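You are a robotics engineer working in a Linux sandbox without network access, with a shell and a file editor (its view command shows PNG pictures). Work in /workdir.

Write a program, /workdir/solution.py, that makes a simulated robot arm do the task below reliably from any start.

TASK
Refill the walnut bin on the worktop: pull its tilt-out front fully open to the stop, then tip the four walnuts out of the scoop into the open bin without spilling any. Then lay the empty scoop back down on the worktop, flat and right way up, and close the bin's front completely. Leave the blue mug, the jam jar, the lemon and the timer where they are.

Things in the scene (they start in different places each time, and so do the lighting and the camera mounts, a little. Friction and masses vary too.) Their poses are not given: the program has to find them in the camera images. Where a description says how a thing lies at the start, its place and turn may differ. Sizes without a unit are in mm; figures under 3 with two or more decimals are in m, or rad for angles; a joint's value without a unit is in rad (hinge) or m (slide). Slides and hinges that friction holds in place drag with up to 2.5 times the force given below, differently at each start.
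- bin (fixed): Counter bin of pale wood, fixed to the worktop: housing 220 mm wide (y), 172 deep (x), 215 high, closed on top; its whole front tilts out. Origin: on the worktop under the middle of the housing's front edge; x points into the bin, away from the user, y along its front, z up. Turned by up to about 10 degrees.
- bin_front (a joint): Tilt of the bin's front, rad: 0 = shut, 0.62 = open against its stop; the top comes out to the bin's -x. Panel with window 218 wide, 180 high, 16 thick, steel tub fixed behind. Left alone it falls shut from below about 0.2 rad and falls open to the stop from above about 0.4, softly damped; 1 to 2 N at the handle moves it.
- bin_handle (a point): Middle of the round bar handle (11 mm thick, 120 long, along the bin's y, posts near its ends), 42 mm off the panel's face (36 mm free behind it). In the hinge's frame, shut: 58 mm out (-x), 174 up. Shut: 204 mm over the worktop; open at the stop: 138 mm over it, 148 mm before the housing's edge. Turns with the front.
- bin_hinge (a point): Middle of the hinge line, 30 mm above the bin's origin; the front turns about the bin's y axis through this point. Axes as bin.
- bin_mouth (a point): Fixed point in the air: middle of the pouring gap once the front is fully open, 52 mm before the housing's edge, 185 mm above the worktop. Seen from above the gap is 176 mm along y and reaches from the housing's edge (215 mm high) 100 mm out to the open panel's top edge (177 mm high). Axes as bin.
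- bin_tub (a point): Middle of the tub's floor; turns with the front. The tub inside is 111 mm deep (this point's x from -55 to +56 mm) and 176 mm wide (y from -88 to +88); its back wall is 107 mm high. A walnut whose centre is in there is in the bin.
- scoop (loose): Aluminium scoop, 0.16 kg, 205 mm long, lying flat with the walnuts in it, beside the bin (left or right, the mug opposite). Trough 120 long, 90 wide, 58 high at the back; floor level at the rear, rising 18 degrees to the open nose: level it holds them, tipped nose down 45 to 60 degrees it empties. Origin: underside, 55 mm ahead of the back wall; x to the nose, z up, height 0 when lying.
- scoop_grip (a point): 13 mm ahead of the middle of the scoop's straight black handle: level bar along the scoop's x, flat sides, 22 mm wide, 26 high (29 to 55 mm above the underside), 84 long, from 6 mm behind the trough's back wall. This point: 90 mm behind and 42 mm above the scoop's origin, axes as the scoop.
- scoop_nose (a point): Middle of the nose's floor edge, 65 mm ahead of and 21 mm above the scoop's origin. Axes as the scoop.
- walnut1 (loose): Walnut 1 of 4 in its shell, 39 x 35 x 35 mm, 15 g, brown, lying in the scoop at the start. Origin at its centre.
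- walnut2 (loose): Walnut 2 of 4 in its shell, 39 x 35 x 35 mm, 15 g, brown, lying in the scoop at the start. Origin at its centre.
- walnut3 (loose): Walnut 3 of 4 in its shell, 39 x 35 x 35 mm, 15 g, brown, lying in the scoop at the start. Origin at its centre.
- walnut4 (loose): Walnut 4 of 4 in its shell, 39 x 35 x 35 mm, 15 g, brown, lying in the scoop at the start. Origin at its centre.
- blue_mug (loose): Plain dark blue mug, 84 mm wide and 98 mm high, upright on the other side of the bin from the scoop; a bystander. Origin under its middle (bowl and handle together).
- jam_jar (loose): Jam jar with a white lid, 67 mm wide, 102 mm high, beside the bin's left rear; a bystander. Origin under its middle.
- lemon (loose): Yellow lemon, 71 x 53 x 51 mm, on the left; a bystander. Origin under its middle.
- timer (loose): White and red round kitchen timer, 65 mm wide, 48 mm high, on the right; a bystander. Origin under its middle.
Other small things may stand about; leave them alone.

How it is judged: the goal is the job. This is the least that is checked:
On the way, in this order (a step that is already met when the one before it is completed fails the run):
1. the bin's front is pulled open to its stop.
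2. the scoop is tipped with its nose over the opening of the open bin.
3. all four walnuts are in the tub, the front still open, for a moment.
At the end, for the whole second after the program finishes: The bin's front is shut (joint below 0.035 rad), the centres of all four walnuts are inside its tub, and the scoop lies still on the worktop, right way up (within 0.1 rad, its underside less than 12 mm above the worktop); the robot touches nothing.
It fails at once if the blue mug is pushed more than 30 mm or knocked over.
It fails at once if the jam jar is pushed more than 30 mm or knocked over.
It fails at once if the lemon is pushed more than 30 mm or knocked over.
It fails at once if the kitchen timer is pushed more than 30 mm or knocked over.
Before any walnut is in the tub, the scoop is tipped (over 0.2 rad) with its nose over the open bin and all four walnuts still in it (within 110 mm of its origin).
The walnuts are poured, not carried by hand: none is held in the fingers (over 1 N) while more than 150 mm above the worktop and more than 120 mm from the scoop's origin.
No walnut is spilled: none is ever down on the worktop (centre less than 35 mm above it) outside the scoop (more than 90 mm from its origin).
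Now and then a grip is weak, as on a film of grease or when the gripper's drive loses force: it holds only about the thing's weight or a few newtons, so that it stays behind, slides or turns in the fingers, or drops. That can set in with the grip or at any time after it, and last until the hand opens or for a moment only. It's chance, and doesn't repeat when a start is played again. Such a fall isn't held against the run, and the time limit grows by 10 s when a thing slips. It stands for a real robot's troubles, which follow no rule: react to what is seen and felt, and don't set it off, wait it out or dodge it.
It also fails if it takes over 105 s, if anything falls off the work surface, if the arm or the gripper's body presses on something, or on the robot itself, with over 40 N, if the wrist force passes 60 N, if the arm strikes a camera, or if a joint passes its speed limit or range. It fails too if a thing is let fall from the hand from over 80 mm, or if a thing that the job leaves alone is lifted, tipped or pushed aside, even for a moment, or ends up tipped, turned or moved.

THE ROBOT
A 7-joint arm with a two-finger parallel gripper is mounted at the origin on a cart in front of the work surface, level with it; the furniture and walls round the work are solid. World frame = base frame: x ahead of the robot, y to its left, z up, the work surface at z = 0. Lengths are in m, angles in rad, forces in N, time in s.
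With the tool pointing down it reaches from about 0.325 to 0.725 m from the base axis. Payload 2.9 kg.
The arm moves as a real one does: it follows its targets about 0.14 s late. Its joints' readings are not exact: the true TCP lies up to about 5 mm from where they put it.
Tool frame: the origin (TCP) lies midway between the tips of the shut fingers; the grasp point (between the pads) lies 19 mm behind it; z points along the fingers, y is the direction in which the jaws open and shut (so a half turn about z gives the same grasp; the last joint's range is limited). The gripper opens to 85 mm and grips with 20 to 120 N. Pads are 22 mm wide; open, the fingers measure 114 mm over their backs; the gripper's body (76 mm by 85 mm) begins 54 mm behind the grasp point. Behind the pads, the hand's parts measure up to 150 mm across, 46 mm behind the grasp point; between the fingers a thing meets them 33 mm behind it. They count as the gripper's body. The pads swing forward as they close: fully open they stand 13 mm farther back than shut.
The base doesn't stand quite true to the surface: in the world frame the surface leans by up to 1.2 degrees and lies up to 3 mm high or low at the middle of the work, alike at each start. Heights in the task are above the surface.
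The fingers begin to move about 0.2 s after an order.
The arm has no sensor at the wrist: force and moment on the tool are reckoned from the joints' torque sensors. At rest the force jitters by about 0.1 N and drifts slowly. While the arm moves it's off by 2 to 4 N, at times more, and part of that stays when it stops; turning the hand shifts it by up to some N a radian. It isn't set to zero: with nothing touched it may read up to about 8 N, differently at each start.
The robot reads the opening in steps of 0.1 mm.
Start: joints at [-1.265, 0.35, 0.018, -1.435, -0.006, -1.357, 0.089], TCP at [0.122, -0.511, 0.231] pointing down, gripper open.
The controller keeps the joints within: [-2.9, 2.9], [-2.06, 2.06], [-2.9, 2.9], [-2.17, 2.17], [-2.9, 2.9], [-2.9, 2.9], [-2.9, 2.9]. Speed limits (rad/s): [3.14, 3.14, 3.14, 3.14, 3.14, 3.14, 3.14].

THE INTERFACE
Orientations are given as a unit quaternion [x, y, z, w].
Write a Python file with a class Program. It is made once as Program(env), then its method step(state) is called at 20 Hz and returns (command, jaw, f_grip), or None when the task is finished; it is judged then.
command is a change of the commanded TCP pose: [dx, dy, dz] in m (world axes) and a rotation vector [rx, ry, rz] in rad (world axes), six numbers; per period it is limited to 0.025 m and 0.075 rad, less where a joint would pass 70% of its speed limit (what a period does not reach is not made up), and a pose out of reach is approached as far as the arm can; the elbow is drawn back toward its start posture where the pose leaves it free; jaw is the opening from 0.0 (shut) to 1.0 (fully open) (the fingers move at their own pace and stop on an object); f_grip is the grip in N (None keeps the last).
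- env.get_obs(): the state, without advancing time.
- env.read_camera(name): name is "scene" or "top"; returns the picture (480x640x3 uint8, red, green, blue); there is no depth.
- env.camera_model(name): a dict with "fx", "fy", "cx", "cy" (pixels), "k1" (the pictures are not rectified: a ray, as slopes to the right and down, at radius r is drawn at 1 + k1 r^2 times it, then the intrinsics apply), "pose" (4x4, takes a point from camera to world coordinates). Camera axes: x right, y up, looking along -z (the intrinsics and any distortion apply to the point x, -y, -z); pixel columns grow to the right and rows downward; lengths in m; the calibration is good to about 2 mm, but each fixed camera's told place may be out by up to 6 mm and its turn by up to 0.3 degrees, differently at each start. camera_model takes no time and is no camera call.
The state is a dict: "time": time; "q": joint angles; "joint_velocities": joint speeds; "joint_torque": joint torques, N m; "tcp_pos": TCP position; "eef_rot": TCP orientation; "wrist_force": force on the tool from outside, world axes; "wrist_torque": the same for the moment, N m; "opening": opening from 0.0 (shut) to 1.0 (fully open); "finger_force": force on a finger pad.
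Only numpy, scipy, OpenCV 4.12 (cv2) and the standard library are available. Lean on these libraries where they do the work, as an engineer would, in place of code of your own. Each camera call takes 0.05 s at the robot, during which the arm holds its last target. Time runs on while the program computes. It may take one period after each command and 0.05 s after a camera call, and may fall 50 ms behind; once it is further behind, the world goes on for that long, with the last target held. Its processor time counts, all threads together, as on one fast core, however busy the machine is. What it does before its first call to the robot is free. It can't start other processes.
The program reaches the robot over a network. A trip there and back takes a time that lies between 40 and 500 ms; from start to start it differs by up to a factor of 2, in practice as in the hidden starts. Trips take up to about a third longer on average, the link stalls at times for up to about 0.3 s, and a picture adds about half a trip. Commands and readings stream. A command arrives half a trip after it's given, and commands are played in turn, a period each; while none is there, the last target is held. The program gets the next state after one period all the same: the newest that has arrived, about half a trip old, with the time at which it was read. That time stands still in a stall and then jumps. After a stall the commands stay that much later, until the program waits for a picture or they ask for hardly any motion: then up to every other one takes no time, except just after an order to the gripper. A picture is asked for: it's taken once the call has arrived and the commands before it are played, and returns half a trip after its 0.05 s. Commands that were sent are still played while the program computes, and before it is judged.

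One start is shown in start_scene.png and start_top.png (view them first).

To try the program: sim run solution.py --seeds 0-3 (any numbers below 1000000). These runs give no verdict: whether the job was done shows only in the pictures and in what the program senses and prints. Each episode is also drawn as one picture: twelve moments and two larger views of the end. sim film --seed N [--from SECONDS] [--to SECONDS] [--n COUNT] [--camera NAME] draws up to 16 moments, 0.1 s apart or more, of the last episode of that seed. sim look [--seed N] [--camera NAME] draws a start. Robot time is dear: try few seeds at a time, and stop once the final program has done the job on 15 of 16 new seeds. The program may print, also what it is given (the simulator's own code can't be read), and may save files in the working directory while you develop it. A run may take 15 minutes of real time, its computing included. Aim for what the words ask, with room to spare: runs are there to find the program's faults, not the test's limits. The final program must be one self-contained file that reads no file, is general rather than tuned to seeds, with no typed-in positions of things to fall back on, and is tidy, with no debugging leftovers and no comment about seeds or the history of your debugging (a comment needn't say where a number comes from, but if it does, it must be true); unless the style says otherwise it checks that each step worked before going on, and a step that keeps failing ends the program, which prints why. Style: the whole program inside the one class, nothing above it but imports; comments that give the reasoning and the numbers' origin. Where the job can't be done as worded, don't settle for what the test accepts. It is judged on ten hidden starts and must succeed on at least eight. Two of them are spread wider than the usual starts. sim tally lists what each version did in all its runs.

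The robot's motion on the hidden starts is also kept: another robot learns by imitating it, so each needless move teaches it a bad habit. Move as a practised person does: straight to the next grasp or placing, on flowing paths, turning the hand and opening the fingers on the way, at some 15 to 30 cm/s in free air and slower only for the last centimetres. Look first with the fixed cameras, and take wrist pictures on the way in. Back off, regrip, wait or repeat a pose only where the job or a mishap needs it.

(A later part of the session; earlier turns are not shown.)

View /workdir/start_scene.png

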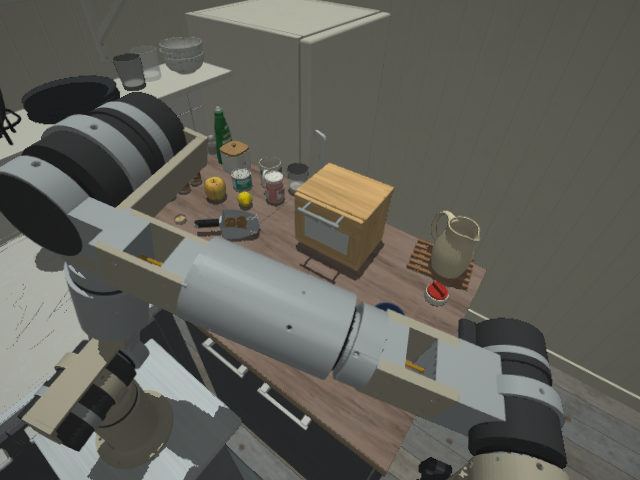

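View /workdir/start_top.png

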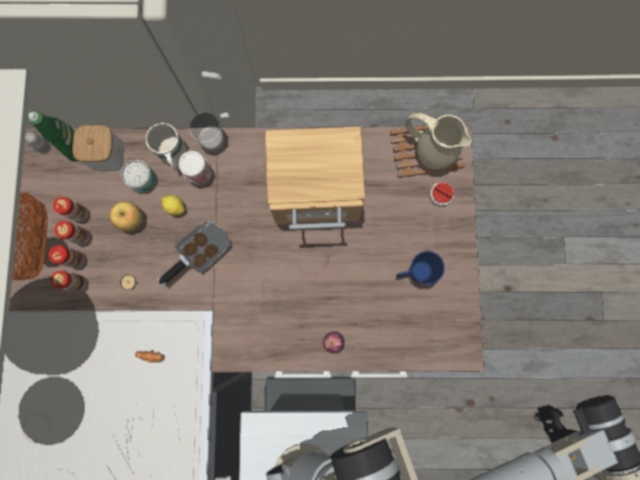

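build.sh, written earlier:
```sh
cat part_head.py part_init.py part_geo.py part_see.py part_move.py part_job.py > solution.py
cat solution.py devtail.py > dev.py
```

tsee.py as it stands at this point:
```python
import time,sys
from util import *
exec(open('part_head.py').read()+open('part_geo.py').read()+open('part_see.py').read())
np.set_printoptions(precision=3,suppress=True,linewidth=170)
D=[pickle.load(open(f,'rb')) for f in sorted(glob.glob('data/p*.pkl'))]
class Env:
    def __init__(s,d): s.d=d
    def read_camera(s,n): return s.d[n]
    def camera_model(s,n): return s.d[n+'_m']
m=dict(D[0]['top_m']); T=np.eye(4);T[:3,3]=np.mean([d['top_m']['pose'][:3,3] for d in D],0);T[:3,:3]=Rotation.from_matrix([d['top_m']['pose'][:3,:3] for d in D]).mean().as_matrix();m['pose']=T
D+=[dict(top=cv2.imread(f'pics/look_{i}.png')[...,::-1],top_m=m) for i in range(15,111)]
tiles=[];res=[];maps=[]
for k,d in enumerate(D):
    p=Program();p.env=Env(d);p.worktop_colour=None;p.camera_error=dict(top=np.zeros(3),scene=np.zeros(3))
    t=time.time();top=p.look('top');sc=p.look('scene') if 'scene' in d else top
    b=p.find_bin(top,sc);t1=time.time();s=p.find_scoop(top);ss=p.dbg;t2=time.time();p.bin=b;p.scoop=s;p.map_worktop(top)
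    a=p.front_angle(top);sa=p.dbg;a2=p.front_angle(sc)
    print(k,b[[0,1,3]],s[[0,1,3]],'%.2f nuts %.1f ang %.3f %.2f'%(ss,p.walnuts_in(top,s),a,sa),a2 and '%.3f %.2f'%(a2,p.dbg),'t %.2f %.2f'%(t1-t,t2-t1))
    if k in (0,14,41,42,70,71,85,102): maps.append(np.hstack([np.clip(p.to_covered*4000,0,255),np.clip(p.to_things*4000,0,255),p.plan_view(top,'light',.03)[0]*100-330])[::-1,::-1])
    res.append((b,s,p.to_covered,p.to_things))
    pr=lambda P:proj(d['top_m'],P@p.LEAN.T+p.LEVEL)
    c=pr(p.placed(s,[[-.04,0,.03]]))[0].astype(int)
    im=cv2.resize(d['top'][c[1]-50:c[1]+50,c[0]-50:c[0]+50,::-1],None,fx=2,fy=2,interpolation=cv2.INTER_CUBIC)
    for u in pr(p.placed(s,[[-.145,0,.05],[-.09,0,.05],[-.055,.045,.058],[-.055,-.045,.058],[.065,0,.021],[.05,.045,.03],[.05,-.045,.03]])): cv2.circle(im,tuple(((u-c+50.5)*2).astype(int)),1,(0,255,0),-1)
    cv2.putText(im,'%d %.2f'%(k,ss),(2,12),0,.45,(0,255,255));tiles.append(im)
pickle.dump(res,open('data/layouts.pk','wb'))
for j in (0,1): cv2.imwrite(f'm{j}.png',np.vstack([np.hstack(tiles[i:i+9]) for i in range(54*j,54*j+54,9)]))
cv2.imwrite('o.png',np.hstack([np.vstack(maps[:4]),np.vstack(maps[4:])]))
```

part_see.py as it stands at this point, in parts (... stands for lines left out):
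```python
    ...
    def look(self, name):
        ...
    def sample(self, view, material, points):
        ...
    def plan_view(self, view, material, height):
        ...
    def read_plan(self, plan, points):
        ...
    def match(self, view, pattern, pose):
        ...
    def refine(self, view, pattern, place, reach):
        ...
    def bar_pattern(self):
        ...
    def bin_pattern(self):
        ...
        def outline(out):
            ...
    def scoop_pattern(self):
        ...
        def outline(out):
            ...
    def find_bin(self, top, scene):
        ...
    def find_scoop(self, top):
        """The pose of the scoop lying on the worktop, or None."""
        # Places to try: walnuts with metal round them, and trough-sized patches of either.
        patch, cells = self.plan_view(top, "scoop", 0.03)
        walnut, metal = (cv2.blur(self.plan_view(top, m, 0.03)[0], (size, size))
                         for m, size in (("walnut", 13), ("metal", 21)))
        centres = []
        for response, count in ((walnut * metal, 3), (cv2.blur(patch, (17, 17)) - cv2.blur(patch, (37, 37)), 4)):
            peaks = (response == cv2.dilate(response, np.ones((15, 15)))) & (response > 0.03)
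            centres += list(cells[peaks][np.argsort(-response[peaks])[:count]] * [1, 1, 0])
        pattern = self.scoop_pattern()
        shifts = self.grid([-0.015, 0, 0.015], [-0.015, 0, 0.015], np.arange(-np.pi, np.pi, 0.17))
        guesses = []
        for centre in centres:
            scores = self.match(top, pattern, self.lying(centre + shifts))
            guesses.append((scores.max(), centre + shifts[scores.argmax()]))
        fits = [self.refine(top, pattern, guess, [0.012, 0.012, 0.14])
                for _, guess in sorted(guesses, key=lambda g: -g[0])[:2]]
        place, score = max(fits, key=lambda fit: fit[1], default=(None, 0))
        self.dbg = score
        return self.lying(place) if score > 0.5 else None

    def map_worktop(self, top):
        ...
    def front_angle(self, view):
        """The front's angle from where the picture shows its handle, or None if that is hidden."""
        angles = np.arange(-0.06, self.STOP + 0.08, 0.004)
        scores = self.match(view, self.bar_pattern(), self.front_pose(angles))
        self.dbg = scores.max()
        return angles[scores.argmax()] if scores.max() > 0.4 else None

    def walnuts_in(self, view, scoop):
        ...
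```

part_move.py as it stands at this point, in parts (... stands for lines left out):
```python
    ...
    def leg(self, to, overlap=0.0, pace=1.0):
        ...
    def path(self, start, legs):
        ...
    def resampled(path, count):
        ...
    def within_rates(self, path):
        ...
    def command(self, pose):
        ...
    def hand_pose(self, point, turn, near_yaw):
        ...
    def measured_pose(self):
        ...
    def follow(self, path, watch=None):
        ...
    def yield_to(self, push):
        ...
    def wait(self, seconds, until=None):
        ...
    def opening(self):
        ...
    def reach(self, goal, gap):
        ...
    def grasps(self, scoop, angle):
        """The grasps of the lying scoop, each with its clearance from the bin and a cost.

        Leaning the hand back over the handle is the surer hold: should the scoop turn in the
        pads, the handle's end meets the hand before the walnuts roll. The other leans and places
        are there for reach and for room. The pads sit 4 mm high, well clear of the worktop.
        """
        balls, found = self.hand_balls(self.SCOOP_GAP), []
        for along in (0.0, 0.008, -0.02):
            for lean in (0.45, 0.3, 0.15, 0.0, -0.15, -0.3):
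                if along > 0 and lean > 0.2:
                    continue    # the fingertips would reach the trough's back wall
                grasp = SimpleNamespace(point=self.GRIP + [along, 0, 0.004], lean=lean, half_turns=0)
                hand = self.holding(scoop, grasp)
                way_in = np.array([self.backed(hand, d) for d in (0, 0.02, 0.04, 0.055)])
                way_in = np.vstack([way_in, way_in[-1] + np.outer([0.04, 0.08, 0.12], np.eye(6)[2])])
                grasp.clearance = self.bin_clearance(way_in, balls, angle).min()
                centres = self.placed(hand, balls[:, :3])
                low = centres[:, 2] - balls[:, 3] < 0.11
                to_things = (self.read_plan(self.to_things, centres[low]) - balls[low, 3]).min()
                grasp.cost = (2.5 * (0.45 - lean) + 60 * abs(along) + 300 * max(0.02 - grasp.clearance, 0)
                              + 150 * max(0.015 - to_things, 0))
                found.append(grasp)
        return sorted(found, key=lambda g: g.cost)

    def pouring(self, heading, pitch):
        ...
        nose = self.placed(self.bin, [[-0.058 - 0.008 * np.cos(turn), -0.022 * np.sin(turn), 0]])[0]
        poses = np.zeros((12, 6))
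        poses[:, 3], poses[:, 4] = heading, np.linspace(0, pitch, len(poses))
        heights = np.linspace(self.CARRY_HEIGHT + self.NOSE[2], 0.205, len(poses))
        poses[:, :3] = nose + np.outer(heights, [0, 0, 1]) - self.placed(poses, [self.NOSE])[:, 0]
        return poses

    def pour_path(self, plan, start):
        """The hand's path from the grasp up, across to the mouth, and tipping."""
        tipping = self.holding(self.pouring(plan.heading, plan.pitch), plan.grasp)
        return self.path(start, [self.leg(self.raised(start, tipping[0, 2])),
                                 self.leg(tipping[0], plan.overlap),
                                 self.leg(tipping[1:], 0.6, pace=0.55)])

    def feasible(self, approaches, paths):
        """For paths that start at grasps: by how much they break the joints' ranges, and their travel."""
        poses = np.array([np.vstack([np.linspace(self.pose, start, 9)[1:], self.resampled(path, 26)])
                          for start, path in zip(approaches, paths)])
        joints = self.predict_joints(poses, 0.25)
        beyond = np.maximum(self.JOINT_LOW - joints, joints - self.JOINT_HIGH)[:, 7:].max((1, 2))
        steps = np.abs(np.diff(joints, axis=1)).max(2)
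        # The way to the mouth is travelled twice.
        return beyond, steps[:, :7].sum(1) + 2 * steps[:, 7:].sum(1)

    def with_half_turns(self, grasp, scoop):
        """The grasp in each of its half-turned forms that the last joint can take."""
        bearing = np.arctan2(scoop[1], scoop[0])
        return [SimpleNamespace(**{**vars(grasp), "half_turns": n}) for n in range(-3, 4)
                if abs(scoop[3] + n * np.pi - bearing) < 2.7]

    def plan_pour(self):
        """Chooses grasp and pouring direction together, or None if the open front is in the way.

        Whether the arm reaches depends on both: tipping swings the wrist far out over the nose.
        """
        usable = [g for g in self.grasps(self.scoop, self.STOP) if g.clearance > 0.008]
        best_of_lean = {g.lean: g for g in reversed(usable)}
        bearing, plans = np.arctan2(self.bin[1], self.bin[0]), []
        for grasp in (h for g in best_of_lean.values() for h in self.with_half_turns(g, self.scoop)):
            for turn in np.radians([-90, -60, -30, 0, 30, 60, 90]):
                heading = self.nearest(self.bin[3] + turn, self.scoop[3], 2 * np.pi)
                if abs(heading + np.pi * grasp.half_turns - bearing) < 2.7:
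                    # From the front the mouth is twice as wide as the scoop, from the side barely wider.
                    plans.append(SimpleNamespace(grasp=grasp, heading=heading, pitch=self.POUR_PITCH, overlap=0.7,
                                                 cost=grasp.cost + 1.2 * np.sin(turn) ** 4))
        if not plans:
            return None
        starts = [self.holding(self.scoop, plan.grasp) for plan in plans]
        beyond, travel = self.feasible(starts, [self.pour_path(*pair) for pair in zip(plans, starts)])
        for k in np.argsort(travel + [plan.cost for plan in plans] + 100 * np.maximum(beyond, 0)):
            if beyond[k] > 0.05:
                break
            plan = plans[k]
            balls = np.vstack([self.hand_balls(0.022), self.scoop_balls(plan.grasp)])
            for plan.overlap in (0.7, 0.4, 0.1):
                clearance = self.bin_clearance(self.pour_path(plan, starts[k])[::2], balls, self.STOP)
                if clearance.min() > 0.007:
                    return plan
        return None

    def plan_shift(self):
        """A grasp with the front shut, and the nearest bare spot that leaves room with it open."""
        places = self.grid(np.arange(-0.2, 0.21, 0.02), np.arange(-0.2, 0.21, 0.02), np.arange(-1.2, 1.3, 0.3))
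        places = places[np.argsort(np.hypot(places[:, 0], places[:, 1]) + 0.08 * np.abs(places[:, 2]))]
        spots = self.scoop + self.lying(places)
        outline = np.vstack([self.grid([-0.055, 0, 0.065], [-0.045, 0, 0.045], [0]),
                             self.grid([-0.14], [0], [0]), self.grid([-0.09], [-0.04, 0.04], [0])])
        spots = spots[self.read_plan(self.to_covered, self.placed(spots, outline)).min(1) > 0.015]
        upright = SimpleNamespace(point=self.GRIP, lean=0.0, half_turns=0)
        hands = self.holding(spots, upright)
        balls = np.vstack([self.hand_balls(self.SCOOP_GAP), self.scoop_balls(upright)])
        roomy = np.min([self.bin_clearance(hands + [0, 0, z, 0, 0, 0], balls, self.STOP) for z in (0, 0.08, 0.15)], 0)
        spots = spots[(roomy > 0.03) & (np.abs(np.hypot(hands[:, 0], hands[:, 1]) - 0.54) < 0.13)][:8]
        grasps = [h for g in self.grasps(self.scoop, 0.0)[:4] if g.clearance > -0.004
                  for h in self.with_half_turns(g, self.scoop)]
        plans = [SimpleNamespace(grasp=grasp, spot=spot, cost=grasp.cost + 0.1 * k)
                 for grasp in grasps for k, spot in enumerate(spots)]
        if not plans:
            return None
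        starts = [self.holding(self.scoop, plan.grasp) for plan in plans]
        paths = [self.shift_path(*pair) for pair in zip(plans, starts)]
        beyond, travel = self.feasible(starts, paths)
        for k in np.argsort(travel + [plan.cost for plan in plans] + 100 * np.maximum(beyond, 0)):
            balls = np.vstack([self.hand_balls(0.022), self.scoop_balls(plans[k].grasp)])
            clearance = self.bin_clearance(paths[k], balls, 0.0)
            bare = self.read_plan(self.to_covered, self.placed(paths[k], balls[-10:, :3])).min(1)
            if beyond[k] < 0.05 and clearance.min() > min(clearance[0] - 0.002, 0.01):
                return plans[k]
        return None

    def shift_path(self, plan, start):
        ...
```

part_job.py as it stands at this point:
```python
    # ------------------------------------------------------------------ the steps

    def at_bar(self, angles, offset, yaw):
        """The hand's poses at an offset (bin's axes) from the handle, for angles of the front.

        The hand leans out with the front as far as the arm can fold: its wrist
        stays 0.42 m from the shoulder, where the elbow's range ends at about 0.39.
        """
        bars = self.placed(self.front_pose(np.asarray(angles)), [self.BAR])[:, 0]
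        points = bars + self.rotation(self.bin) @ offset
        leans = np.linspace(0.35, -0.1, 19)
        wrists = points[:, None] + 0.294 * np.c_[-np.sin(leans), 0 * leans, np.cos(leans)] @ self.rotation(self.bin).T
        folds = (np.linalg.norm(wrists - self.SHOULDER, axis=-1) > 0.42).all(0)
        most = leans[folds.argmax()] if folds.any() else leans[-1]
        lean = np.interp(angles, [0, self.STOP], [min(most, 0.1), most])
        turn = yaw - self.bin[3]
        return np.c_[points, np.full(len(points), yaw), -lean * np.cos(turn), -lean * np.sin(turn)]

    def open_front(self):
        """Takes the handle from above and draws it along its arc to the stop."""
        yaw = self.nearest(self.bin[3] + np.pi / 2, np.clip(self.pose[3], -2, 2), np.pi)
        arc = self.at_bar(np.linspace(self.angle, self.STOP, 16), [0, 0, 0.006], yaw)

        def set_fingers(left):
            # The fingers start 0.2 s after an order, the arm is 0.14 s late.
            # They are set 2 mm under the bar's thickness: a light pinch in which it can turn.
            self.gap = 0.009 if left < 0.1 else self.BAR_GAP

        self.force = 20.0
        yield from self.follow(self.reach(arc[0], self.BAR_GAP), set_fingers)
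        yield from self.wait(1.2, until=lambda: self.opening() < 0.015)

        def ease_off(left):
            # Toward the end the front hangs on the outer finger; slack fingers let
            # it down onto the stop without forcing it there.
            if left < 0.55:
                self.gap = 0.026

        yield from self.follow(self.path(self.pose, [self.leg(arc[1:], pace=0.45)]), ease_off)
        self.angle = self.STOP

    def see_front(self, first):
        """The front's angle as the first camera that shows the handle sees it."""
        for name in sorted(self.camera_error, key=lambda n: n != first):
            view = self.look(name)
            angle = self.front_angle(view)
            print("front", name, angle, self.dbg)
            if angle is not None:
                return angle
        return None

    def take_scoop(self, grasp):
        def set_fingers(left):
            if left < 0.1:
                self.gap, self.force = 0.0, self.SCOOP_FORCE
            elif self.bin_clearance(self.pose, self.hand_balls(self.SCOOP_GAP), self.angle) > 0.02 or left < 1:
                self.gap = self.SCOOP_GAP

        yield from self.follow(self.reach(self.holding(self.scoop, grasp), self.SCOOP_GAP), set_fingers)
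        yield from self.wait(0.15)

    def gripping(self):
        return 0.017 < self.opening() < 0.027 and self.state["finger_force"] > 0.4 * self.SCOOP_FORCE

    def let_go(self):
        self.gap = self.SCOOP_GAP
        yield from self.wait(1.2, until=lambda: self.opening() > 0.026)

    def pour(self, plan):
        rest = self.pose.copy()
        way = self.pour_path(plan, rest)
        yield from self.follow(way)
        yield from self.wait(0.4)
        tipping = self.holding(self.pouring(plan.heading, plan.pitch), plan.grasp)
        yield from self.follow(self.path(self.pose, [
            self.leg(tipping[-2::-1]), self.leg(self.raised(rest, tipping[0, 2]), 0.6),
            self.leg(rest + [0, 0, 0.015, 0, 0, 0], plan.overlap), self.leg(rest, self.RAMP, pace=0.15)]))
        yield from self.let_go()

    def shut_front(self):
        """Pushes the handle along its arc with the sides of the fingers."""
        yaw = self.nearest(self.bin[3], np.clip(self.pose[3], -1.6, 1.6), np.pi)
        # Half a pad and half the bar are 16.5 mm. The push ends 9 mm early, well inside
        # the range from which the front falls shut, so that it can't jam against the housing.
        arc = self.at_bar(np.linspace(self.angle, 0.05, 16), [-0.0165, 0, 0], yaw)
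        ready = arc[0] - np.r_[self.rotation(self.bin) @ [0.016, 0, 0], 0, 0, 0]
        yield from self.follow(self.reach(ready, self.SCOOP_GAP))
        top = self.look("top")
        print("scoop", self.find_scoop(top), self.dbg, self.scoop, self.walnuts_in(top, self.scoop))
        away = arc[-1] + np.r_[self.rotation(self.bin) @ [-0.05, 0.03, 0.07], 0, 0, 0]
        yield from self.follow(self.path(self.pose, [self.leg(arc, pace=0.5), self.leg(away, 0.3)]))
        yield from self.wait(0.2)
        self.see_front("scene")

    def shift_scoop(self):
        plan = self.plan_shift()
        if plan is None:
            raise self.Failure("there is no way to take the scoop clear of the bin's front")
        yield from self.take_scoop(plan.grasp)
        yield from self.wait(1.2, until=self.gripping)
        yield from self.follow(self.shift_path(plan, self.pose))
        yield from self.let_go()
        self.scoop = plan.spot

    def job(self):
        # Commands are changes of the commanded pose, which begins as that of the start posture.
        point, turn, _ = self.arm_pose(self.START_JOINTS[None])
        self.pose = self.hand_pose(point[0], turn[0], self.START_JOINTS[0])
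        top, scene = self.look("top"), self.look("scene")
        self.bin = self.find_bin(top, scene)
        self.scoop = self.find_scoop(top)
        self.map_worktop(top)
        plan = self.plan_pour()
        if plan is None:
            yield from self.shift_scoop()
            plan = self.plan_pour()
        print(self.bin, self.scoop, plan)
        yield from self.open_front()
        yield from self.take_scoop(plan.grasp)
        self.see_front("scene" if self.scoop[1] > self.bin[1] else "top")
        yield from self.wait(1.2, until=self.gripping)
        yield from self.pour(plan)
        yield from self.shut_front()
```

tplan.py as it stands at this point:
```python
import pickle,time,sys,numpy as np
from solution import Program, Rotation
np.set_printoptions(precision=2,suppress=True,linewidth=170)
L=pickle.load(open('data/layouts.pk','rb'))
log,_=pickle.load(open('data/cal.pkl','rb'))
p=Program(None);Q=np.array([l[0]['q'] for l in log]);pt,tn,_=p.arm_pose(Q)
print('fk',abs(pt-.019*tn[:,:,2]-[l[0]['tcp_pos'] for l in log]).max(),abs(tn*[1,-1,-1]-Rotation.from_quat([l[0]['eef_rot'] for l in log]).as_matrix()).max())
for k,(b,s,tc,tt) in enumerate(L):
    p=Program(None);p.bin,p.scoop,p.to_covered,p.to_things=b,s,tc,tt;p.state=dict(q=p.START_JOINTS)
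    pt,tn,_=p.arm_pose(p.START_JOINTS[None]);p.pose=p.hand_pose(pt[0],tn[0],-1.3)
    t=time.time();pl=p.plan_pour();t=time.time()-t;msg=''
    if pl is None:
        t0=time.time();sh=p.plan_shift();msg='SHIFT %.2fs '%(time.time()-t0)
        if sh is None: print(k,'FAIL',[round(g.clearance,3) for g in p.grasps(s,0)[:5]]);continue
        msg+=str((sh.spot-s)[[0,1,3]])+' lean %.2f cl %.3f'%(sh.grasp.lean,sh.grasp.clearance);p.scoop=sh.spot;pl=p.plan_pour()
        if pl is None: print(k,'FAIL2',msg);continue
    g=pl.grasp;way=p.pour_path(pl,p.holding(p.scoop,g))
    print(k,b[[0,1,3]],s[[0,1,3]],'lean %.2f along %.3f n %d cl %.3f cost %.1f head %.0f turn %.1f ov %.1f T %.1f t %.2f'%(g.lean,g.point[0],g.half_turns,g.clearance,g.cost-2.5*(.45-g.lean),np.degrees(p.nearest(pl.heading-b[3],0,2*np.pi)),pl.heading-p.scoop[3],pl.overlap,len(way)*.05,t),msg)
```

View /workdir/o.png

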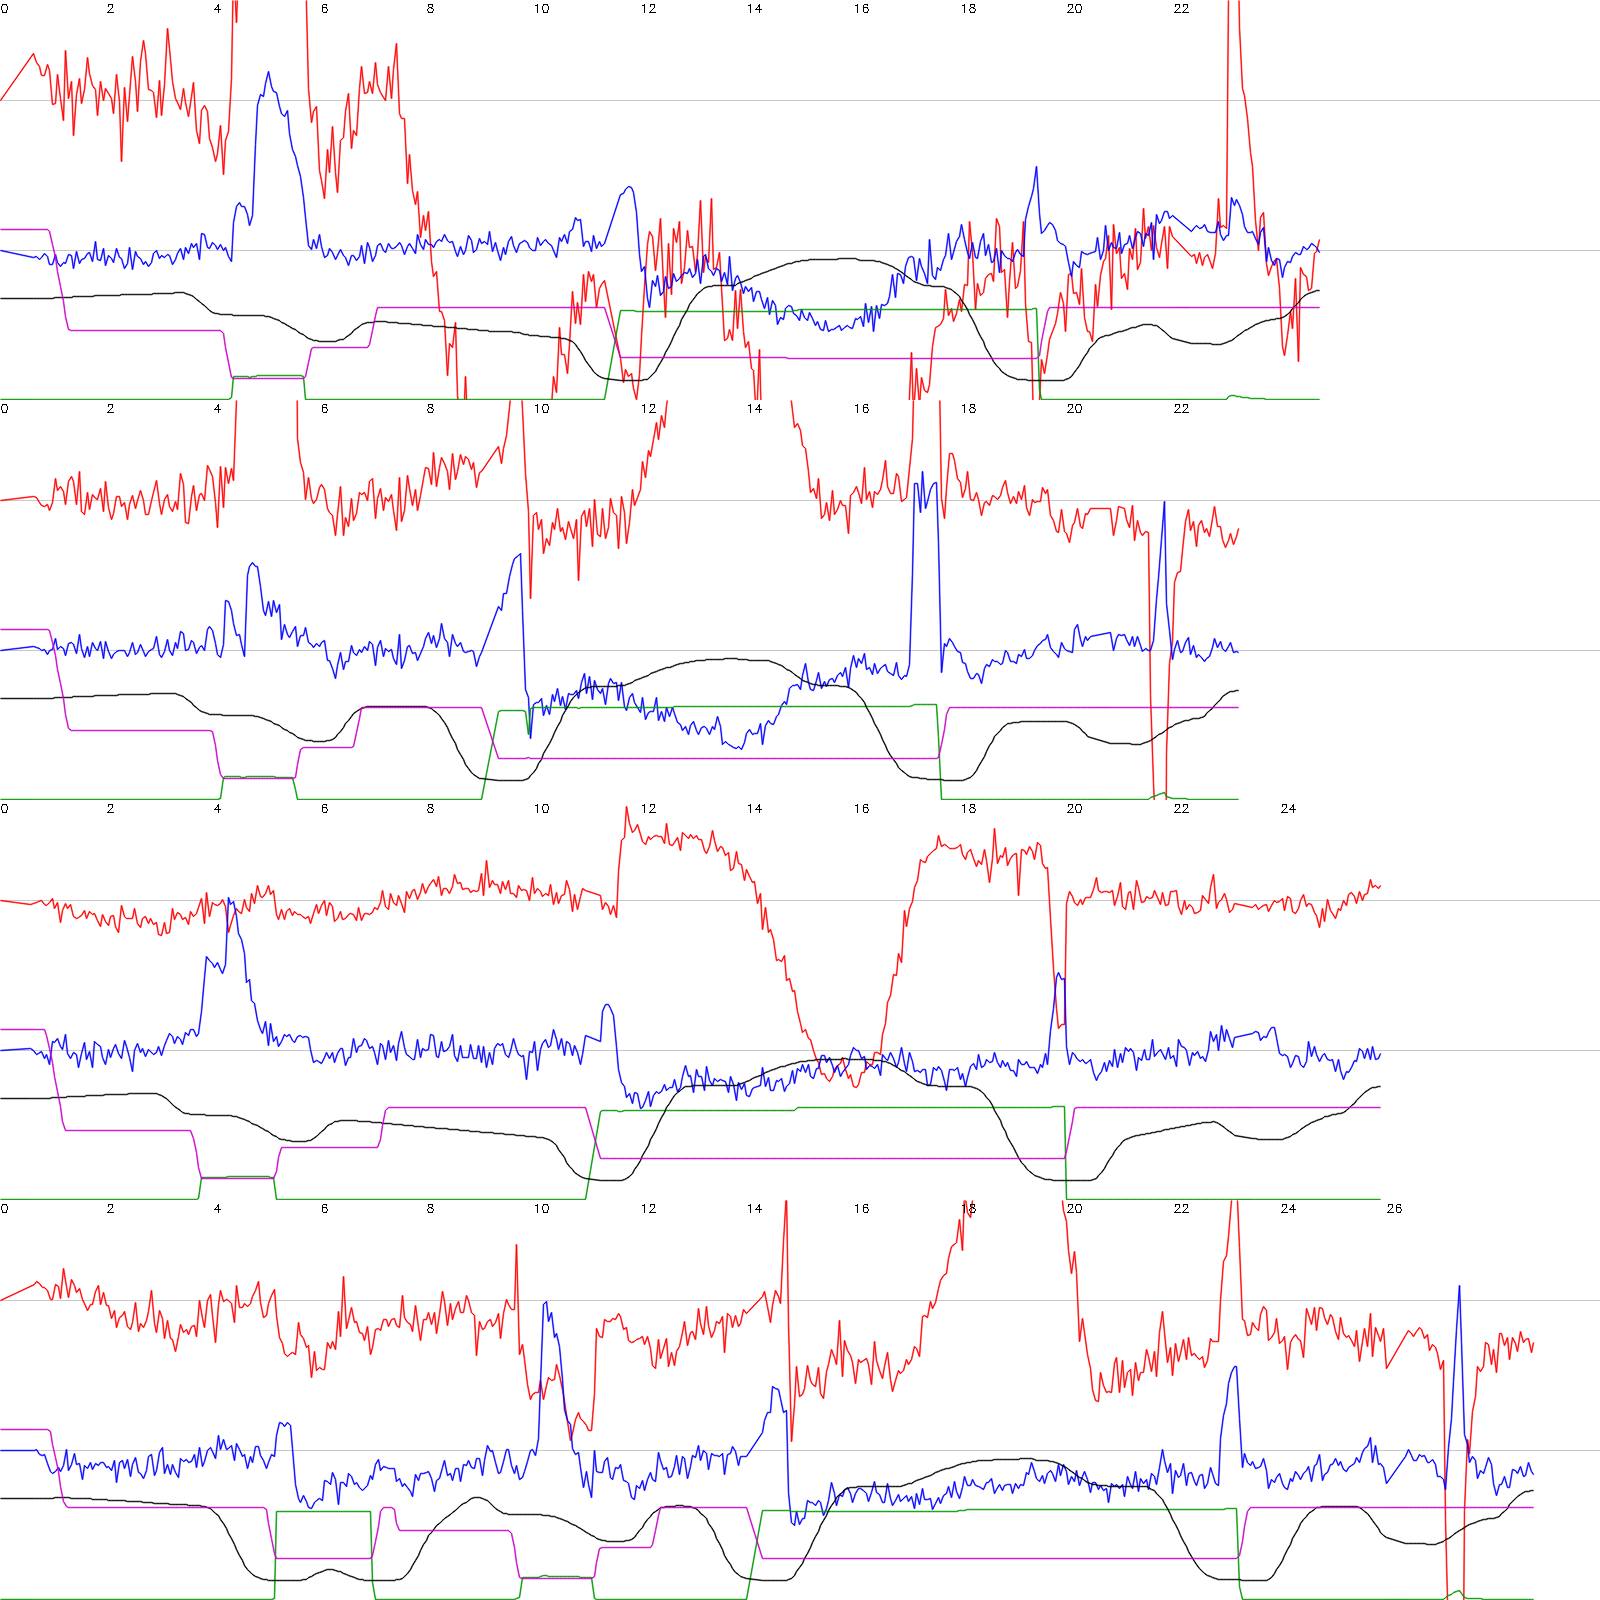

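```bash
cd /workdir; python3 - <<'E'
s=open('part_see.py').read()
s=s.replace('''            peaks = (response == cv2.dilate(response, np.ones((15, 15)))) & (response > 0.03)
''','''            peaks = (response == cv2.dilate(response, np.ones((15, 15)))) & (response > 0.03) & in_reach
''').replace('''        centres = []
''','''        in_reach, centres = np.hypot(cells[..., 0], cells[..., 1]) < 0.82, []
''').replace('''        self.dbg = score
''','').replace('''        self.dbg = scores.max()
''','').replace("if scores.max() > 0.4 else","if scores.max() > 0.33 else")
s+='''    def stray_walnuts(self, top):
        """Where walnuts lie on what was bare worktop at the start, outside scoop and bin."""
        walnut, cells = self.plan_view(top, "walnut", 0.018)
        in_scoop, in_bin = self.seen_from(self.scoop, cells), self.seen_from(self.bin, cells)
        elsewhere = ((np.abs(in_scoop[..., 0] - 0.005) > 0.06) | (np.abs(in_scoop[..., 1]) > 0.045)) & (
            (in_bin[..., 0] < -0.11) | (np.abs(in_bin[..., 1] * 0.9) > 0.125))
        mask = ((walnut > 0.5) & (self.to_covered > 0) & elsewhere).astype(np.uint8)
        mask = cv2.morphologyEx(mask, cv2.MORPH_OPEN, cv2.getStructuringElement(cv2.MORPH_ELLIPSE, (5, 5)))
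        count, labels = cv2.connectedComponents(mask)
        return [cells[labels == k].mean(0) for k in range(1, count)]

'''
open('part_see.py','w').write(s)
s=open('part_move.py').read()
a=s.index("    def feasible(");b=s.index("    def with_half_turns")
s=s[:a]+'''    def ranked(self, plans, paths):
        """The plans whose paths keep within the joints' ranges, the quickest and surest first.

        Besides its path, there and back, each costs the time to turn the hand from the bin's
        handle to the grasp and from there to the push that shuts the bin.
        """
        poses = np.array([np.vstack([np.linspace(self.pose, path[0], 11)[1:], path[:1], path[:1],
                                     self.resampled(path, 24)]) for path in paths])
        joints = self.predict_joints(poses, 0.25)[:, 11:]
        beyond = np.maximum(self.JOINT_LOW - joints, joints - self.JOINT_HIGH).max((1, 2))
        yaws = poses[:, 11, 3] - self.bin[3]
        turning = (np.maximum(np.abs(yaws + np.pi / 2), 1) + np.maximum(np.abs(yaws), 1)) / self.TURN_RATE
        costs = (turning + [plan.cost + 2 * self.PERIOD * len(path) for plan, path in zip(plans, paths)]
                 + 0.3 * np.abs(np.diff(joints, axis=1)).max(2).sum(1) + 15 * np.maximum(beyond + 0.1, 0))
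        return [plans[k] for k in np.argsort(costs) if beyond[k] < 0.05]

'''+s[b:]
a=s.index("        starts = [self.holding(self.scoop, plan.grasp) for plan in plans]\n        beyond, travel");b=s.index("    def plan_shift")
s=s[:a]+'''        for plan in self.ranked(plans, [self.pour_path(plan) for plan in plans]):
            balls = np.vstack([self.hand_balls(0.022), self.scoop_balls(plan.grasp)])
            for plan.overlap in (0.7, 0.4, 0.1):
                if self.bin_clearance(self.pour_path(plan)[::2], balls, self.STOP).min() > 0.007:
                    return plan
        return None

'''+s[b:]
a=s.index("        starts = [self.holding(self.scoop, plan.grasp) for plan in plans]\n        paths")
s=s[:a]+'''        for plan in self.ranked(plans, [self.shift_path(plan) for plan in plans]):
            balls = np.vstack([self.hand_balls(0.022), self.scoop_balls(plan.grasp)])
            path = self.shift_path(plan)
            clearance = self.bin_clearance(path, balls, self.angle)
            to_things = self.read_plan(self.to_things, self.placed(path, self.scoop_balls(plan.grasp)[:, :3])).min(1)
            if clearance.min() > min(clearance[0] - 0.002, 0.01) and to_things.min() > min(to_things[0] - 0.002, 0.015):
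                return plan
        return None

    def shift_path(self, plan):
        """The hand's path for a short hop of the scoop, just clear of the worktop."""
        start, goal = self.holding([self.scoop, plan.spot], plan.grasp)
        return self.path(start, [self.leg(start + 0.025 * self.UP, pace=0.3), self.leg(goal + 0.025 * self.UP, 0.45),
                                 self.leg(goal + 0.001 * self.UP, 0.5, pace=0.3)])

'''
a=s.index("    def pour_path");b=s.index("    def ranked")
s=s[:a]+'''    def pour_path(self, plan):
        """The hand's path from the grasp up, across to the mouth, and tipping.

        The first 2 cm go gently, which gives time to feel that the scoop is coming along.
        """
        start = self.holding(self.scoop, plan.grasp)
        tipping = self.holding(self.pouring(plan.heading, plan.pitch), plan.grasp)
        return self.path(start, [self.leg(start + 0.018 * self.UP),
                                 self.leg(self.raised(start, tipping[0, 2]), 0.25),
                                 self.leg(tipping[0], plan.overlap),
                                 self.leg(tipping[1:], 0.6, pace=0.55)])

'''+s[b:]
s=s.replace("self.grasps(self.scoop, 0.0)","self.grasps(self.scoop, self.angle)").replace("np.eye(6)[2]","self.UP")
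open('part_move.py','w').write(s)
s=open('part_init.py').read()
s=s.replace("    TRIES = 3\n","    TRIES = 3\n    UP = np.eye(6)[2]\n")
open('part_init.py','w').write(s)
s=open('part_job.py').read()
a=s.index("    def see_front")
s=s[:a].replace("yaw = self.nearest(self.bin[3] + np.pi / 2, np.clip(self.pose[3], -2, 2), np.pi)","yaw = self.nearest(self.bin[3] + np.pi / 2, np.clip(self.pose[3], -2, 2), np.pi)")+'''    def see_front(self, first):
        """The front's angle as the first camera that shows the handle sees it."""
        for name in sorted(self.camera_error, key=lambda n: n != first):
            view = self.look(name)
            angle = self.front_angle(view)
            print("front", name, angle)
            if angle is not None:
                return angle
        return None

    def take_scoop(self, grasp):
        def set_fingers(left):
            if left < 0.1:
                self.gap, self.force = 0.0, self.SCOOP_FORCE
            elif self.bin_clearance(self.pose, self.hand_balls(self.SCOOP_GAP), self.angle) > 0.02 or left < 1:
                self.gap = self.SCOOP_GAP

        yield from self.follow(self.reach(self.holding(self.scoop, grasp), self.SCOOP_GAP), set_fingers)
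        yield from self.wait(0.15)

    def gripping(self):
        return 0.017 < self.opening() < 0.027 and self.state["finger_force"] > 0.4 * self.SCOOP_FORCE

    def let_go(self):
        self.gap = self.SCOOP_GAP
        yield from self.wait(1.2, until=lambda: self.opening() > 0.026)

    def pour(self, plan):
        rest = self.pose.copy()
        yield from self.follow(self.pour_path(plan))
        yield from self.wait(0.3)
        tipping = self.holding(self.pouring(plan.heading, plan.pitch), plan.grasp)
        yield from self.follow(self.path(self.pose, [
            self.leg(tipping[-2::-1]), self.leg(self.raised(rest, tipping[0, 2]), 0.6),
            self.leg(rest + 0.015 * self.UP, plan.overlap), self.leg(rest + 0.001 * self.UP, self.RAMP, pace=0.15)]))
        yield from self.let_go()

    def shut_front(self):
        """Pushes the handle along its arc with the sides of the fingers."""
        # Half a pad and half the bar are 16.5 mm. The push ends 9 mm early, well inside
        # the range from which the front falls shut, so that it can't jam against the housing.
        arc = self.at_bar(np.linspace(self.angle, 0.05, 16), [-0.0165, 0, 0.002], self.bin[3])
        # The fingers come at the bar from below, the way it has to go; pushed level it binds.
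        ready = arc[0] - np.r_[self.rotation(self.bin) @ [0.014, 0, 0.016], 0, 0, 0]
        yield from self.follow(self.reach(ready, self.SCOOP_GAP))
        top = self.look("top")
        print("scoop", self.find_scoop(top), self.scoop, self.walnuts_in(top, self.scoop), self.stray_walnuts(top))
        away = arc[-1] + np.r_[self.rotation(self.bin) @ [-0.05, 0.03, 0.07], 0, 0, 0]
        yield from self.follow(self.path(self.pose, [self.leg(arc, pace=0.5), self.leg(away, 0.3)]))
        yield from self.wait(0.2)
        self.see_front("scene")
        self.see_front("top")

    def shift_scoop(self):
        plan = self.plan_shift()
        if plan is None:
            raise self.Failure("there is no way to take the scoop clear of the bin's front")
        yield from self.take_scoop(plan.grasp)
        yield from self.wait(1.2, until=self.gripping)
        yield from self.follow(self.shift_path(plan))
        yield from self.let_go()
        self.scoop = plan.spot

'''+s[s.index("    def job"):].replace("print(self.bin, self.scoop, plan)","print(self.bin, self.scoop, plan.grasp.lean, plan.grasp.half_turns, plan.heading - self.bin[3])")
open('part_job.py','w').write(s)
s=open('tsee.py').read().replace("ss=p.dbg","ss=p.match(top,p.scoop_pattern(),s)").replace("sa=p.dbg","sa=0").replace("p.dbg","0")
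open('tsee.py','w').write(s)
s=open('tplan.py').read().replace("p.pour_path(pl,p.holding(p.scoop,g))","p.pour_path(pl)").replace("ov %.1f","yaw %.1f").replace("pl.overlap","p.scoop[3]+np.pi*g.half_turns")
open('tplan.py','w').write(s)
E
sh build.sh; export OMP_NUM_THREADS=1; python3 tsee.py 2>&1 | sed 's/.*\] \(.*\) nuts/\1 nuts/' | sort -n | head -4;  python3 tplan.py | cut -c1-4,40-
```

```text
0.71 nuts 0.5 ang -0.008 0.00 -0.008 0.00 t 0.06 0.08
0.97 nuts 3.0 ang 0.008 0.00 0.008 0.00 t 0.08 0.08
1.02 nuts 1.9 ang -0.008 0.00 -0.008 0.00 t 0.06 0.09
1.07 nuts 3.2 ang 0.000 0.00 0.000 0.00 t 0.07 0.08
fk 094677e-05
0 [ lean 0.00 along -0.090 n 0 cl 0.145 cost 0.0 head -60 turn -1.1 yaw 0.1 T 4.4 t 0.06 
1 [ 8] lean 0.30 along -0.090 n 0 cl 0.175 cost 0.0 head -30 turn -0.4 yaw -0.3 T 4.2 t 0.09 
2 [0n 0.15 along -0.082 n -1 cl 0.022 cost 0.5 head 60 turn -0.0 yaw -2.1 T 4.8 t 0.01 SHIFT 0.11s [-0.    0.08  0.  ] lean -0.15 cl 0.018
3 [ 3] lean 0.45 along -0.090 n -1 cl 0.194 cost 0.0 head -60 turn 2.1 yaw -0.1 T 5.4 t 0.10 
4 [ 7] lean 0.15 along -0.090 n 0 cl 0.090 cost 0.0 head 30 turn 0.8 yaw -0.3 T 4.2 t 0.07 
5 [ 3] lean 0.15 along -0.090 n 0 cl 0.067 cost 0.0 head -30 turn -0.6 yaw -0.0 T 4.0 t 0.09 
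6 [ lean 0.15 along -0.090 n 0 cl 0.032 cost 0.0 head -30 turn -1.1 yaw 0.5 T 4.4 t 0.07 
7 [0lean 0.45 along -0.090 n -1 cl 0.320 cost 0.0 head 60 turn -0.3 yaw -1.7 T 4.5 t 0.09 
8 [ lean 0.45 along -0.090 n -1 cl 0.095 cost 0.0 head 30 turn -0.8 yaw -1.9 T 5.1 t 0.09 
9 [0lean 0.30 along -0.090 n 0 cl 0.102 cost 0.0 head -30 turn 1.2 yaw -1.6 T 5.0 t 0.09 
10 [06] lean 0.30 along -0.090 n 0 cl 0.196 cost 0.0 head -30 turn -0.6 yaw -0.1 T 4.5 t 0.09 
11 [78] lean 0.30 along -0.090 n 1 cl 0.114 cost 0.0 head -30 turn 2.1 yaw 0.4 T 5.3 t 0.08 
12 [69] lean 0.30 along -0.090 n 1 cl 0.026 cost 0.0 head -60 turn 1.8 yaw 0.4 T 5.0 t 0.07 
13 [43] lean 0.45 along -0.090 n 0 cl 0.273 cost 0.0 head -60 turn 0.3 yaw -1.4 T 4.4 t 0.07 
14 [59] lean 0.00 along -0.090 n -1 cl 0.242 cost 0.0 head 90 turn -1.2 yaw -0.5 T 4.5 t 0.05 
15 [49] lean 0.45 along -0.090 n 0 cl 0.219 cost 0.0 head -30 turn -0.1 yaw -0.5 T 4.5 t 0.09 
16 [86] lean 0.45 along -0.090 n -1 cl 0.239 cost 0.0 head 30 turn -0.4 yaw -2.3 T 4.4 t 0.09 
17 [94] lean 0.15 along -0.090 n -1 cl 0.163 cost 0.0 head 90 turn -1.5 yaw -0.2 T 4.8 t 0.06 
18 [83] lean 0.30 along -0.090 n 0 cl 0.085 cost 0.0 head -30 turn 1.2 yaw -1.8 T 5.2 t 0.07 
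19 [17] lean 0.45 along -0.090 n 0 cl 0.029 cost 0.0 head -60 turn 1.1 yaw -2.2 T 4.9 t 0.08 
20 [71] lean 0.45 along -0.090 n -1 cl 0.273 cost 0.0 head 60 turn 0.2 yaw -2.4 T 4.7 t 0.07 
21 [ lean 0.45 along -0.090 n -1 cl 0.360 cost 0.0 head 60 turn -0.4 yaw -1.7 T 4.7 t 0.08 
22 [58] lean 0.00 along -0.090 n 1 cl 0.178 cost 0.0 head -90 turn 0.9 yaw 0.6 T 4.2 t 0.05 
23 [05] lean 0.00 along -0.090 n 1 cl 0.177 cost 0.0 head -90 turn 1.5 yaw 0.1 T 4.8 t 0.07 
24 [ lean 0.00 along -0.090 n 0 cl 0.237 cost 4.8 head -60 turn -1.5 yaw 0.4 T 4.8 t 0.07 
25 [59] lean 0.00 along -0.090 n 0 cl 0.040 cost 0.0 head -60 turn 0.6 yaw -1.6 T 4.8 t 0.06 
26 [ lean 0.30 along -0.090 n 0 cl 0.055 cost 0.0 head -30 turn -1.2 yaw 0.6 T 4.5 t 0.06 
27 [54] lean 0.45 along -0.090 n 0 cl 0.235 cost 0.0 head -60 turn -0.6 yaw -0.5 T 4.3 t 0.09 
28 [21] lean 0.45 along -0.090 n 0 cl 0.309 cost 0.0 head -60 turn 0.1 yaw -1.2 T 4.5 t 0.08 
29 [76] lean 0.45 along -0.090 n 0 cl 0.039 cost 0.0 head -30 turn 1.3 yaw -1.8 T 4.6 t 0.08 
30 [91] lean 0.30 along -0.090 n 1 cl 0.161 cost 0.0 head -90 turn 1.3 yaw 0.2 T 4.6 t 0.06 
31 [54] lean 0.15 along -0.090 n 0 cl 0.022 cost 0.0 head -30 turn -0.1 yaw -0.5 T 4.4 t 0.05 
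32 [84] lean 0.45 along -0.090 n 1 cl 0.302 cost 0.0 head -60 turn 0.7 yaw 1.3 T 4.5 t 0.09 
33 [36] lean 0.15 along -0.090 n 0 cl 0.049 cost 0.0 head -60 turn -0.6 yaw -0.4 T 4.6 t 0.06 
34 [ lean 0.45 along -0.090 n 0 cl 0.138 cost 0.0 head -30 turn 1.4 yaw -1.8 T 5.1 t 0.08 
35 [57] lean 0.30 along -0.090 n 0 cl 0.267 cost 0.0 head -30 turn 0.0 yaw -0.6 T 4.5 t 0.08 
36 [ lean 0.45 along -0.090 n -1 cl 0.045 cost 0.0 head 30 turn -1.0 yaw -1.6 T 5.1 t 0.08 
37 [ lean 0.45 along -0.090 n -1 cl 0.258 cost 0.0 head 60 turn 0.2 yaw -2.3 T 4.4 t 0.10 
38 [8 ] lean 0.30 along -0.090 n -1 cl 0.307 cost 0.0 head 90 turn -1.3 yaw -0.3 T 4.6 t 0.09 
39 [83] lean 0.45 along -0.090 n 1 cl 0.131 cost 0.0 head -30 turn 2.1 yaw 0.3 T 5.3 t 0.10 
40 [ lean 0.30 along -0.090 n -1 cl 0.236 cost 0.0 head 60 turn -1.2 yaw -0.8 T 4.5 t 0.07 
41 [ lean -0.15 along -0.090 n 0 cl 0.197 cost 4.6 head -60 turn -1.4 yaw 0.4 T 4.7 t 0.07 
42 [ lean 0.45 along -0.090 n 0 cl 0.285 cost 0.0 head -60 turn 0.1 yaw -1.0 T 4.5 t 0.10 
43 [49] lean 0.45 along -0.090 n 0 cl 0.322 cost 0.0 head -60 turn -0.4 yaw -0.5 T 4.7 t 0.09 
44 [ lean 0.00 along -0.090 n -1 cl 0.233 cost 0.0 head 60 turn -0.6 yaw -1.4 T 4.5 t 0.09 
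45 [87] lean 0.45 along -0.090 n 0 cl 0.252 cost 0.0 head -60 turn -0.1 yaw -0.9 T 4.4 t 0.09 
46 [37] lean 0.00 along -0.090 n 1 cl 0.257 cost 0.0 head -90 turn 0.7 yaw 0.8 T 4.5 t 0.06 
47 [71] lean 0.30 along -0.090 n 0 cl 0.241 cost 0.0 head 30 turn -0.1 yaw 0.7 T 4.4 t 0.09 
48 [8 ] lean 0.15 along -0.090 n 0 cl 0.235 cost 0.0 head -90 turn 0.2 yaw -1.8 T 4.3 t 0.08 
49 [an 0.45 along -0.090 n -1 cl 0.038 cost 0.0 head 30 turn -2.0 yaw -0.5 T 5.2 t 0.08 
50 [79] lean 0.00 along -0.090 n 0 cl 0.030 cost 0.0 head -60 turn 0.6 yaw -1.8 T 4.8 t 0.07 
51 [01] lean -0.15 along -0.090 n 1 cl 0.094 cost 0.0 head -90 turn 1.3 yaw 0.1 T 4.6 t 0.09 
52 [ lean 0.45 along -0.090 n -1 cl 0.185 cost 0.0 head 90 turn -0.5 yaw -0.9 T 4.2 t 0.09 
53 [ lean 0.45 along -0.090 n -1 cl 0.380 cost 0.0 head 60 turn -0.9 yaw -1.1 T 4.8 t 0.08 
54 [3 ] lean 0.45 along -0.090 n -1 cl 0.343 cost 0.0 head 60 turn -0.3 yaw -1.8 T 4.6 t 0.09 
55 [06] lean 0.30 along -0.090 n 0 cl 0.193 cost 0.0 head -30 turn -0.4 yaw -0.1 T 4.5 t 0.08 
56 [03] lean 0.45 along -0.090 n -1 cl 0.203 cost 0.0 head 30 turn -0.6 yaw -2.1 T 4.3 t 0.09 
57 [38] lean 0.30 along -0.090 n 0 cl 0.200 cost 0.0 head 60 turn 1.3 yaw -0.4 T 4.6 t 0.07 
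58 [26] lean 0.45 along -0.090 n 0 cl 0.136 cost 0.0 head 60 turn 0.8 yaw 0.3 T 4.2 t 0.09 
59 [ lean -0.30 along -0.090 n 0 cl 0.138 cost 0.0 head 60 turn 0.4 yaw 0.8 T 5.1 t 0.07 
60 [ lean 0.45 along -0.090 n -1 cl 0.276 cost 0.0 head 60 turn -0.4 yaw -1.6 T 4.5 t 0.09 
61 [52] lean 0.45 along -0.090 n 0 cl 0.257 cost 0.0 head 60 turn 0.5 yaw 0.5 T 4.5 t 0.07 
62 [ lean -0.30 along -0.082 n -1 cl 0.010 cost 3.5 head 60 turn -1.7 yaw -0.4 T 4.9 t 0.04 
63 [91] lean 0.45 along -0.090 n -1 cl 0.352 cost 0.0 head 60 turn -0.9 yaw -1.2 T 4.7 t 0.08 
64 [03] lean 0.45 along -0.090 n -1 cl 0.168 cost 0.0 head 60 turn -0.1 yaw -2.1 T 4.0 t 0.09 
65 [57] lean 0.45 along -0.090 n -1 cl 0.344 cost 0.0 head 30 turn -1.0 yaw -1.6 T 4.8 t 0.08 
66 [ lean 0.45 along -0.090 n -1 cl 0.249 cost 0.0 head 30 turn -2.5 yaw -0.2 T 5.6 t 0.08 
67 [an 0.15 along -0.090 n -1 cl 0.024 cost 0.0 head 60 turn -0.2 yaw -1.9 T 4.8 t 0.01 SHIFT 0.13s [-0.02  0.08  0.  ] lean -0.15 cl 0.021
68 [ lean 0.30 along -0.090 n 1 cl 0.127 cost 0.0 head -90 turn 0.8 yaw 0.8 T 4.2 t 0.20 SHIFT 0.09s [0.04 0.04 0.  ] lean 0.45 cl 0.094
69 [84] lean 0.45 along -0.090 n 0 cl 0.406 cost 0.0 head -60 turn -0.1 yaw -0.8 T 5.0 t 0.08 
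70 [25] lean 0.30 along -0.090 n -1 cl 0.268 cost 0.0 head 60 turn -0.2 yaw -1.9 T 4.6 t 0.09 
71 [ lean 0.30 along -0.090 n -1 cl 0.019 cost 0.4 head 60 turn -0.4 yaw -1.8 T 4.9 t 0.07 SHIFT 0.12s [-0.    0.08  0.  ] lean -0.30 cl 0.015
72 [ lean -0.15 along -0.090 n 0 cl 0.219 cost 0.0 head -60 turn 0.8 yaw -1.7 T 5.1 t 0.09 
73 [ lean 0.45 along -0.090 n 0 cl 0.273 cost 0.0 head 30 turn 0.3 yaw 0.2 T 4.5 t 0.09 
74 [ lean 0.15 along -0.090 n -1 cl 0.030 cost 0.0 head 30 turn -1.0 yaw -1.6 T 4.9 t 0.06 
75 [ lean 0.45 along -0.090 n 0 cl 0.281 cost 0.0 head 60 turn 0.9 yaw 0.2 T 4.5 t 0.08 
76 [ lean 0.45 along -0.090 n -1 cl 0.041 cost 0.0 head 30 turn -1.2 yaw -1.5 T 5.1 t 0.09 
77 [an 0.30 along -0.090 n -1 cl 0.042 cost 0.0 head 60 turn -1.3 yaw -0.7 T 5.0 t 0.08 
78 [ lean -0.30 along -0.082 n -1 cl 0.020 cost 0.5 head 90 turn -1.2 yaw -0.5 T 4.8 t 0.06 
79 [ lean 0.30 along -0.090 n -1 cl 0.021 cost 0.0 head 30 turn -1.0 yaw -1.6 T 4.7 t 0.08 
80 [an 0.15 along -0.110 n 0 cl 0.020 cost 1.2 head -30 turn -0.6 yaw 0.1 T 4.0 t 0.06 
81 [ lean 0.15 along -0.090 n 1 cl 0.038 cost 0.0 head -90 turn 1.3 yaw 0.4 T 4.6 t 0.06 
82 [51] lean 0.45 along -0.090 n 0 cl 0.322 cost 0.0 head -60 turn 0.4 yaw -1.5 T 4.7 t 0.08 
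83 [ lean 0.45 along -0.090 n -1 cl 0.353 cost 0.0 head 60 turn -0.2 yaw -1.8 T 4.6 t 0.09 
84 [85] lean 0.15 along -0.090 n 0 cl 0.257 cost 0.0 head -60 turn 0.8 yaw -1.9 T 4.5 t 0.09 
85 [25] lean 0.30 along -0.090 n 0 cl 0.235 cost 0.0 head -60 turn -0.9 yaw -0.3 T 4.4 t 0.09 
86 [33] lean 0.30 along -0.090 n 0 cl 0.071 cost 0.0 head -30 turn 0.8 yaw -1.3 T 5.0 t 0.08 
87 [ lean 0.45 along -0.090 n -1 cl 0.080 cost 0.0 head 30 turn -2.1 yaw -0.4 T 5.3 t 0.08 
88 [32] lean 0.15 along -0.090 n 1 cl 0.159 cost 0.0 head -90 turn 0.6 yaw 0.8 T 4.0 t 0.05 
89 [22] lean 0.15 along -0.090 n 0 cl 0.026 cost 0.0 head -30 turn 0.6 yaw -1.2 T 4.6 t 0.15 SHIFT 0.14s [-0.   -0.04  0.  ] lean -0.15 cl 0.024
90 [12] lean 0.45 along -0.090 n -1 cl 0.216 cost 0.0 head 90 turn -0.6 yaw -1.0 T 4.3 t 0.08 
91 [ lean 0.30 along -0.090 n -1 cl 0.020 cost 0.0 head 60 turn -0.7 yaw -1.4 T 4.9 t 0.07 
92 [48] lean 0.00 along -0.090 n 0 cl 0.199 cost 0.0 head -60 turn 0.4 yaw -1.5 T 5.2 t 0.09 
93 [44] lean 0.15 along -0.090 n 0 cl 0.048 cost 0.0 head 30 turn 0.8 yaw -0.4 T 4.2 t 0.07 
94 [1 ] lean 0.45 along -0.090 n 1 cl 0.192 cost 0.0 head 90 turn -1.7 yaw 0.0 T 4.9 t 0.08 
95 [26] lean 0.45 along -0.090 n 0 cl 0.304 cost 4.8 head -60 turn 0.2 yaw -1.3 T 4.5 t 0.09 
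96 [95] lean 0.00 along -0.090 n 0 cl 0.174 cost 0.0 head -90 turn 0.5 yaw -2.0 T 4.2 t 0.09 
97 [07] lean 0.45 along -0.090 n 1 cl 0.112 cost 0.0 head -60 turn 2.0 yaw 0.1 T 5.2 t 0.08 
98 [67] lean 0.30 along -0.090 n -1 cl 0.177 cost 0.0 head 90 turn 0.0 yaw -1.5 T 4.0 t 0.09 
99 [12] lean 0.45 along -0.090 n -1 cl 0.240 cost 0.0 head 60 turn -0.2 yaw -2.0 T 4.2 t 0.08 
100 ean 0.15 along -0.090 n -1 cl 0.097 cost 0.0 head 60 turn -1.9 yaw -0.1 T 5.2 t 0.09 
101 .96] lean 0.45 along -0.090 n 0 cl 0.173 cost 0.0 head -60 turn -0.1 yaw -1.0 T 4.2 t 0.09 
102 .56] lean 0.00 along -0.090 n 1 cl 0.032 cost 0.0 head -90 turn 1.1 yaw 0.6 T 4.7 t 0.01 SHIFT 0.14s [-0.1  -0.06  0.  ] lean -0.30 cl 0.036
103 .22] lean 0.45 along -0.090 n 0 cl 0.080 cost 0.0 head -30 turn 1.6 yaw -2.2 T 5.2 t 0.07 
104 ] lean 0.15 along -0.090 n -1 cl 0.028 cost 0.0 head 60 turn -1.4 yaw -0.7 T 5.0 t 0.07 
105 .55] lean 0.45 along -0.090 n 0 cl 0.035 cost 0.0 head -30 turn 1.0 yaw -1.6 T 4.8 t 0.09 
106 ] lean 0.45 along -0.090 n -1 cl 0.023 cost 0.0 head 30 turn -1.3 yaw -1.2 T 5.0 t 0.09 
107 .85] lean 0.45 along -0.090 n 0 cl 0.250 cost 0.0 head -60 turn -0.3 yaw -0.9 T 4.2 t 0.08 
108 .87] lean 0.45 along -0.090 n -1 cl 0.245 cost 0.0 head 90 turn -0.4 yaw -1.3 T 4.4 t 0.08 
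109 .28] lean 0.45 along -0.090 n 0 cl 0.304 cost 0.0 head 60 turn 0.7 yaw 0.3 T 4.6 t 0.08
```

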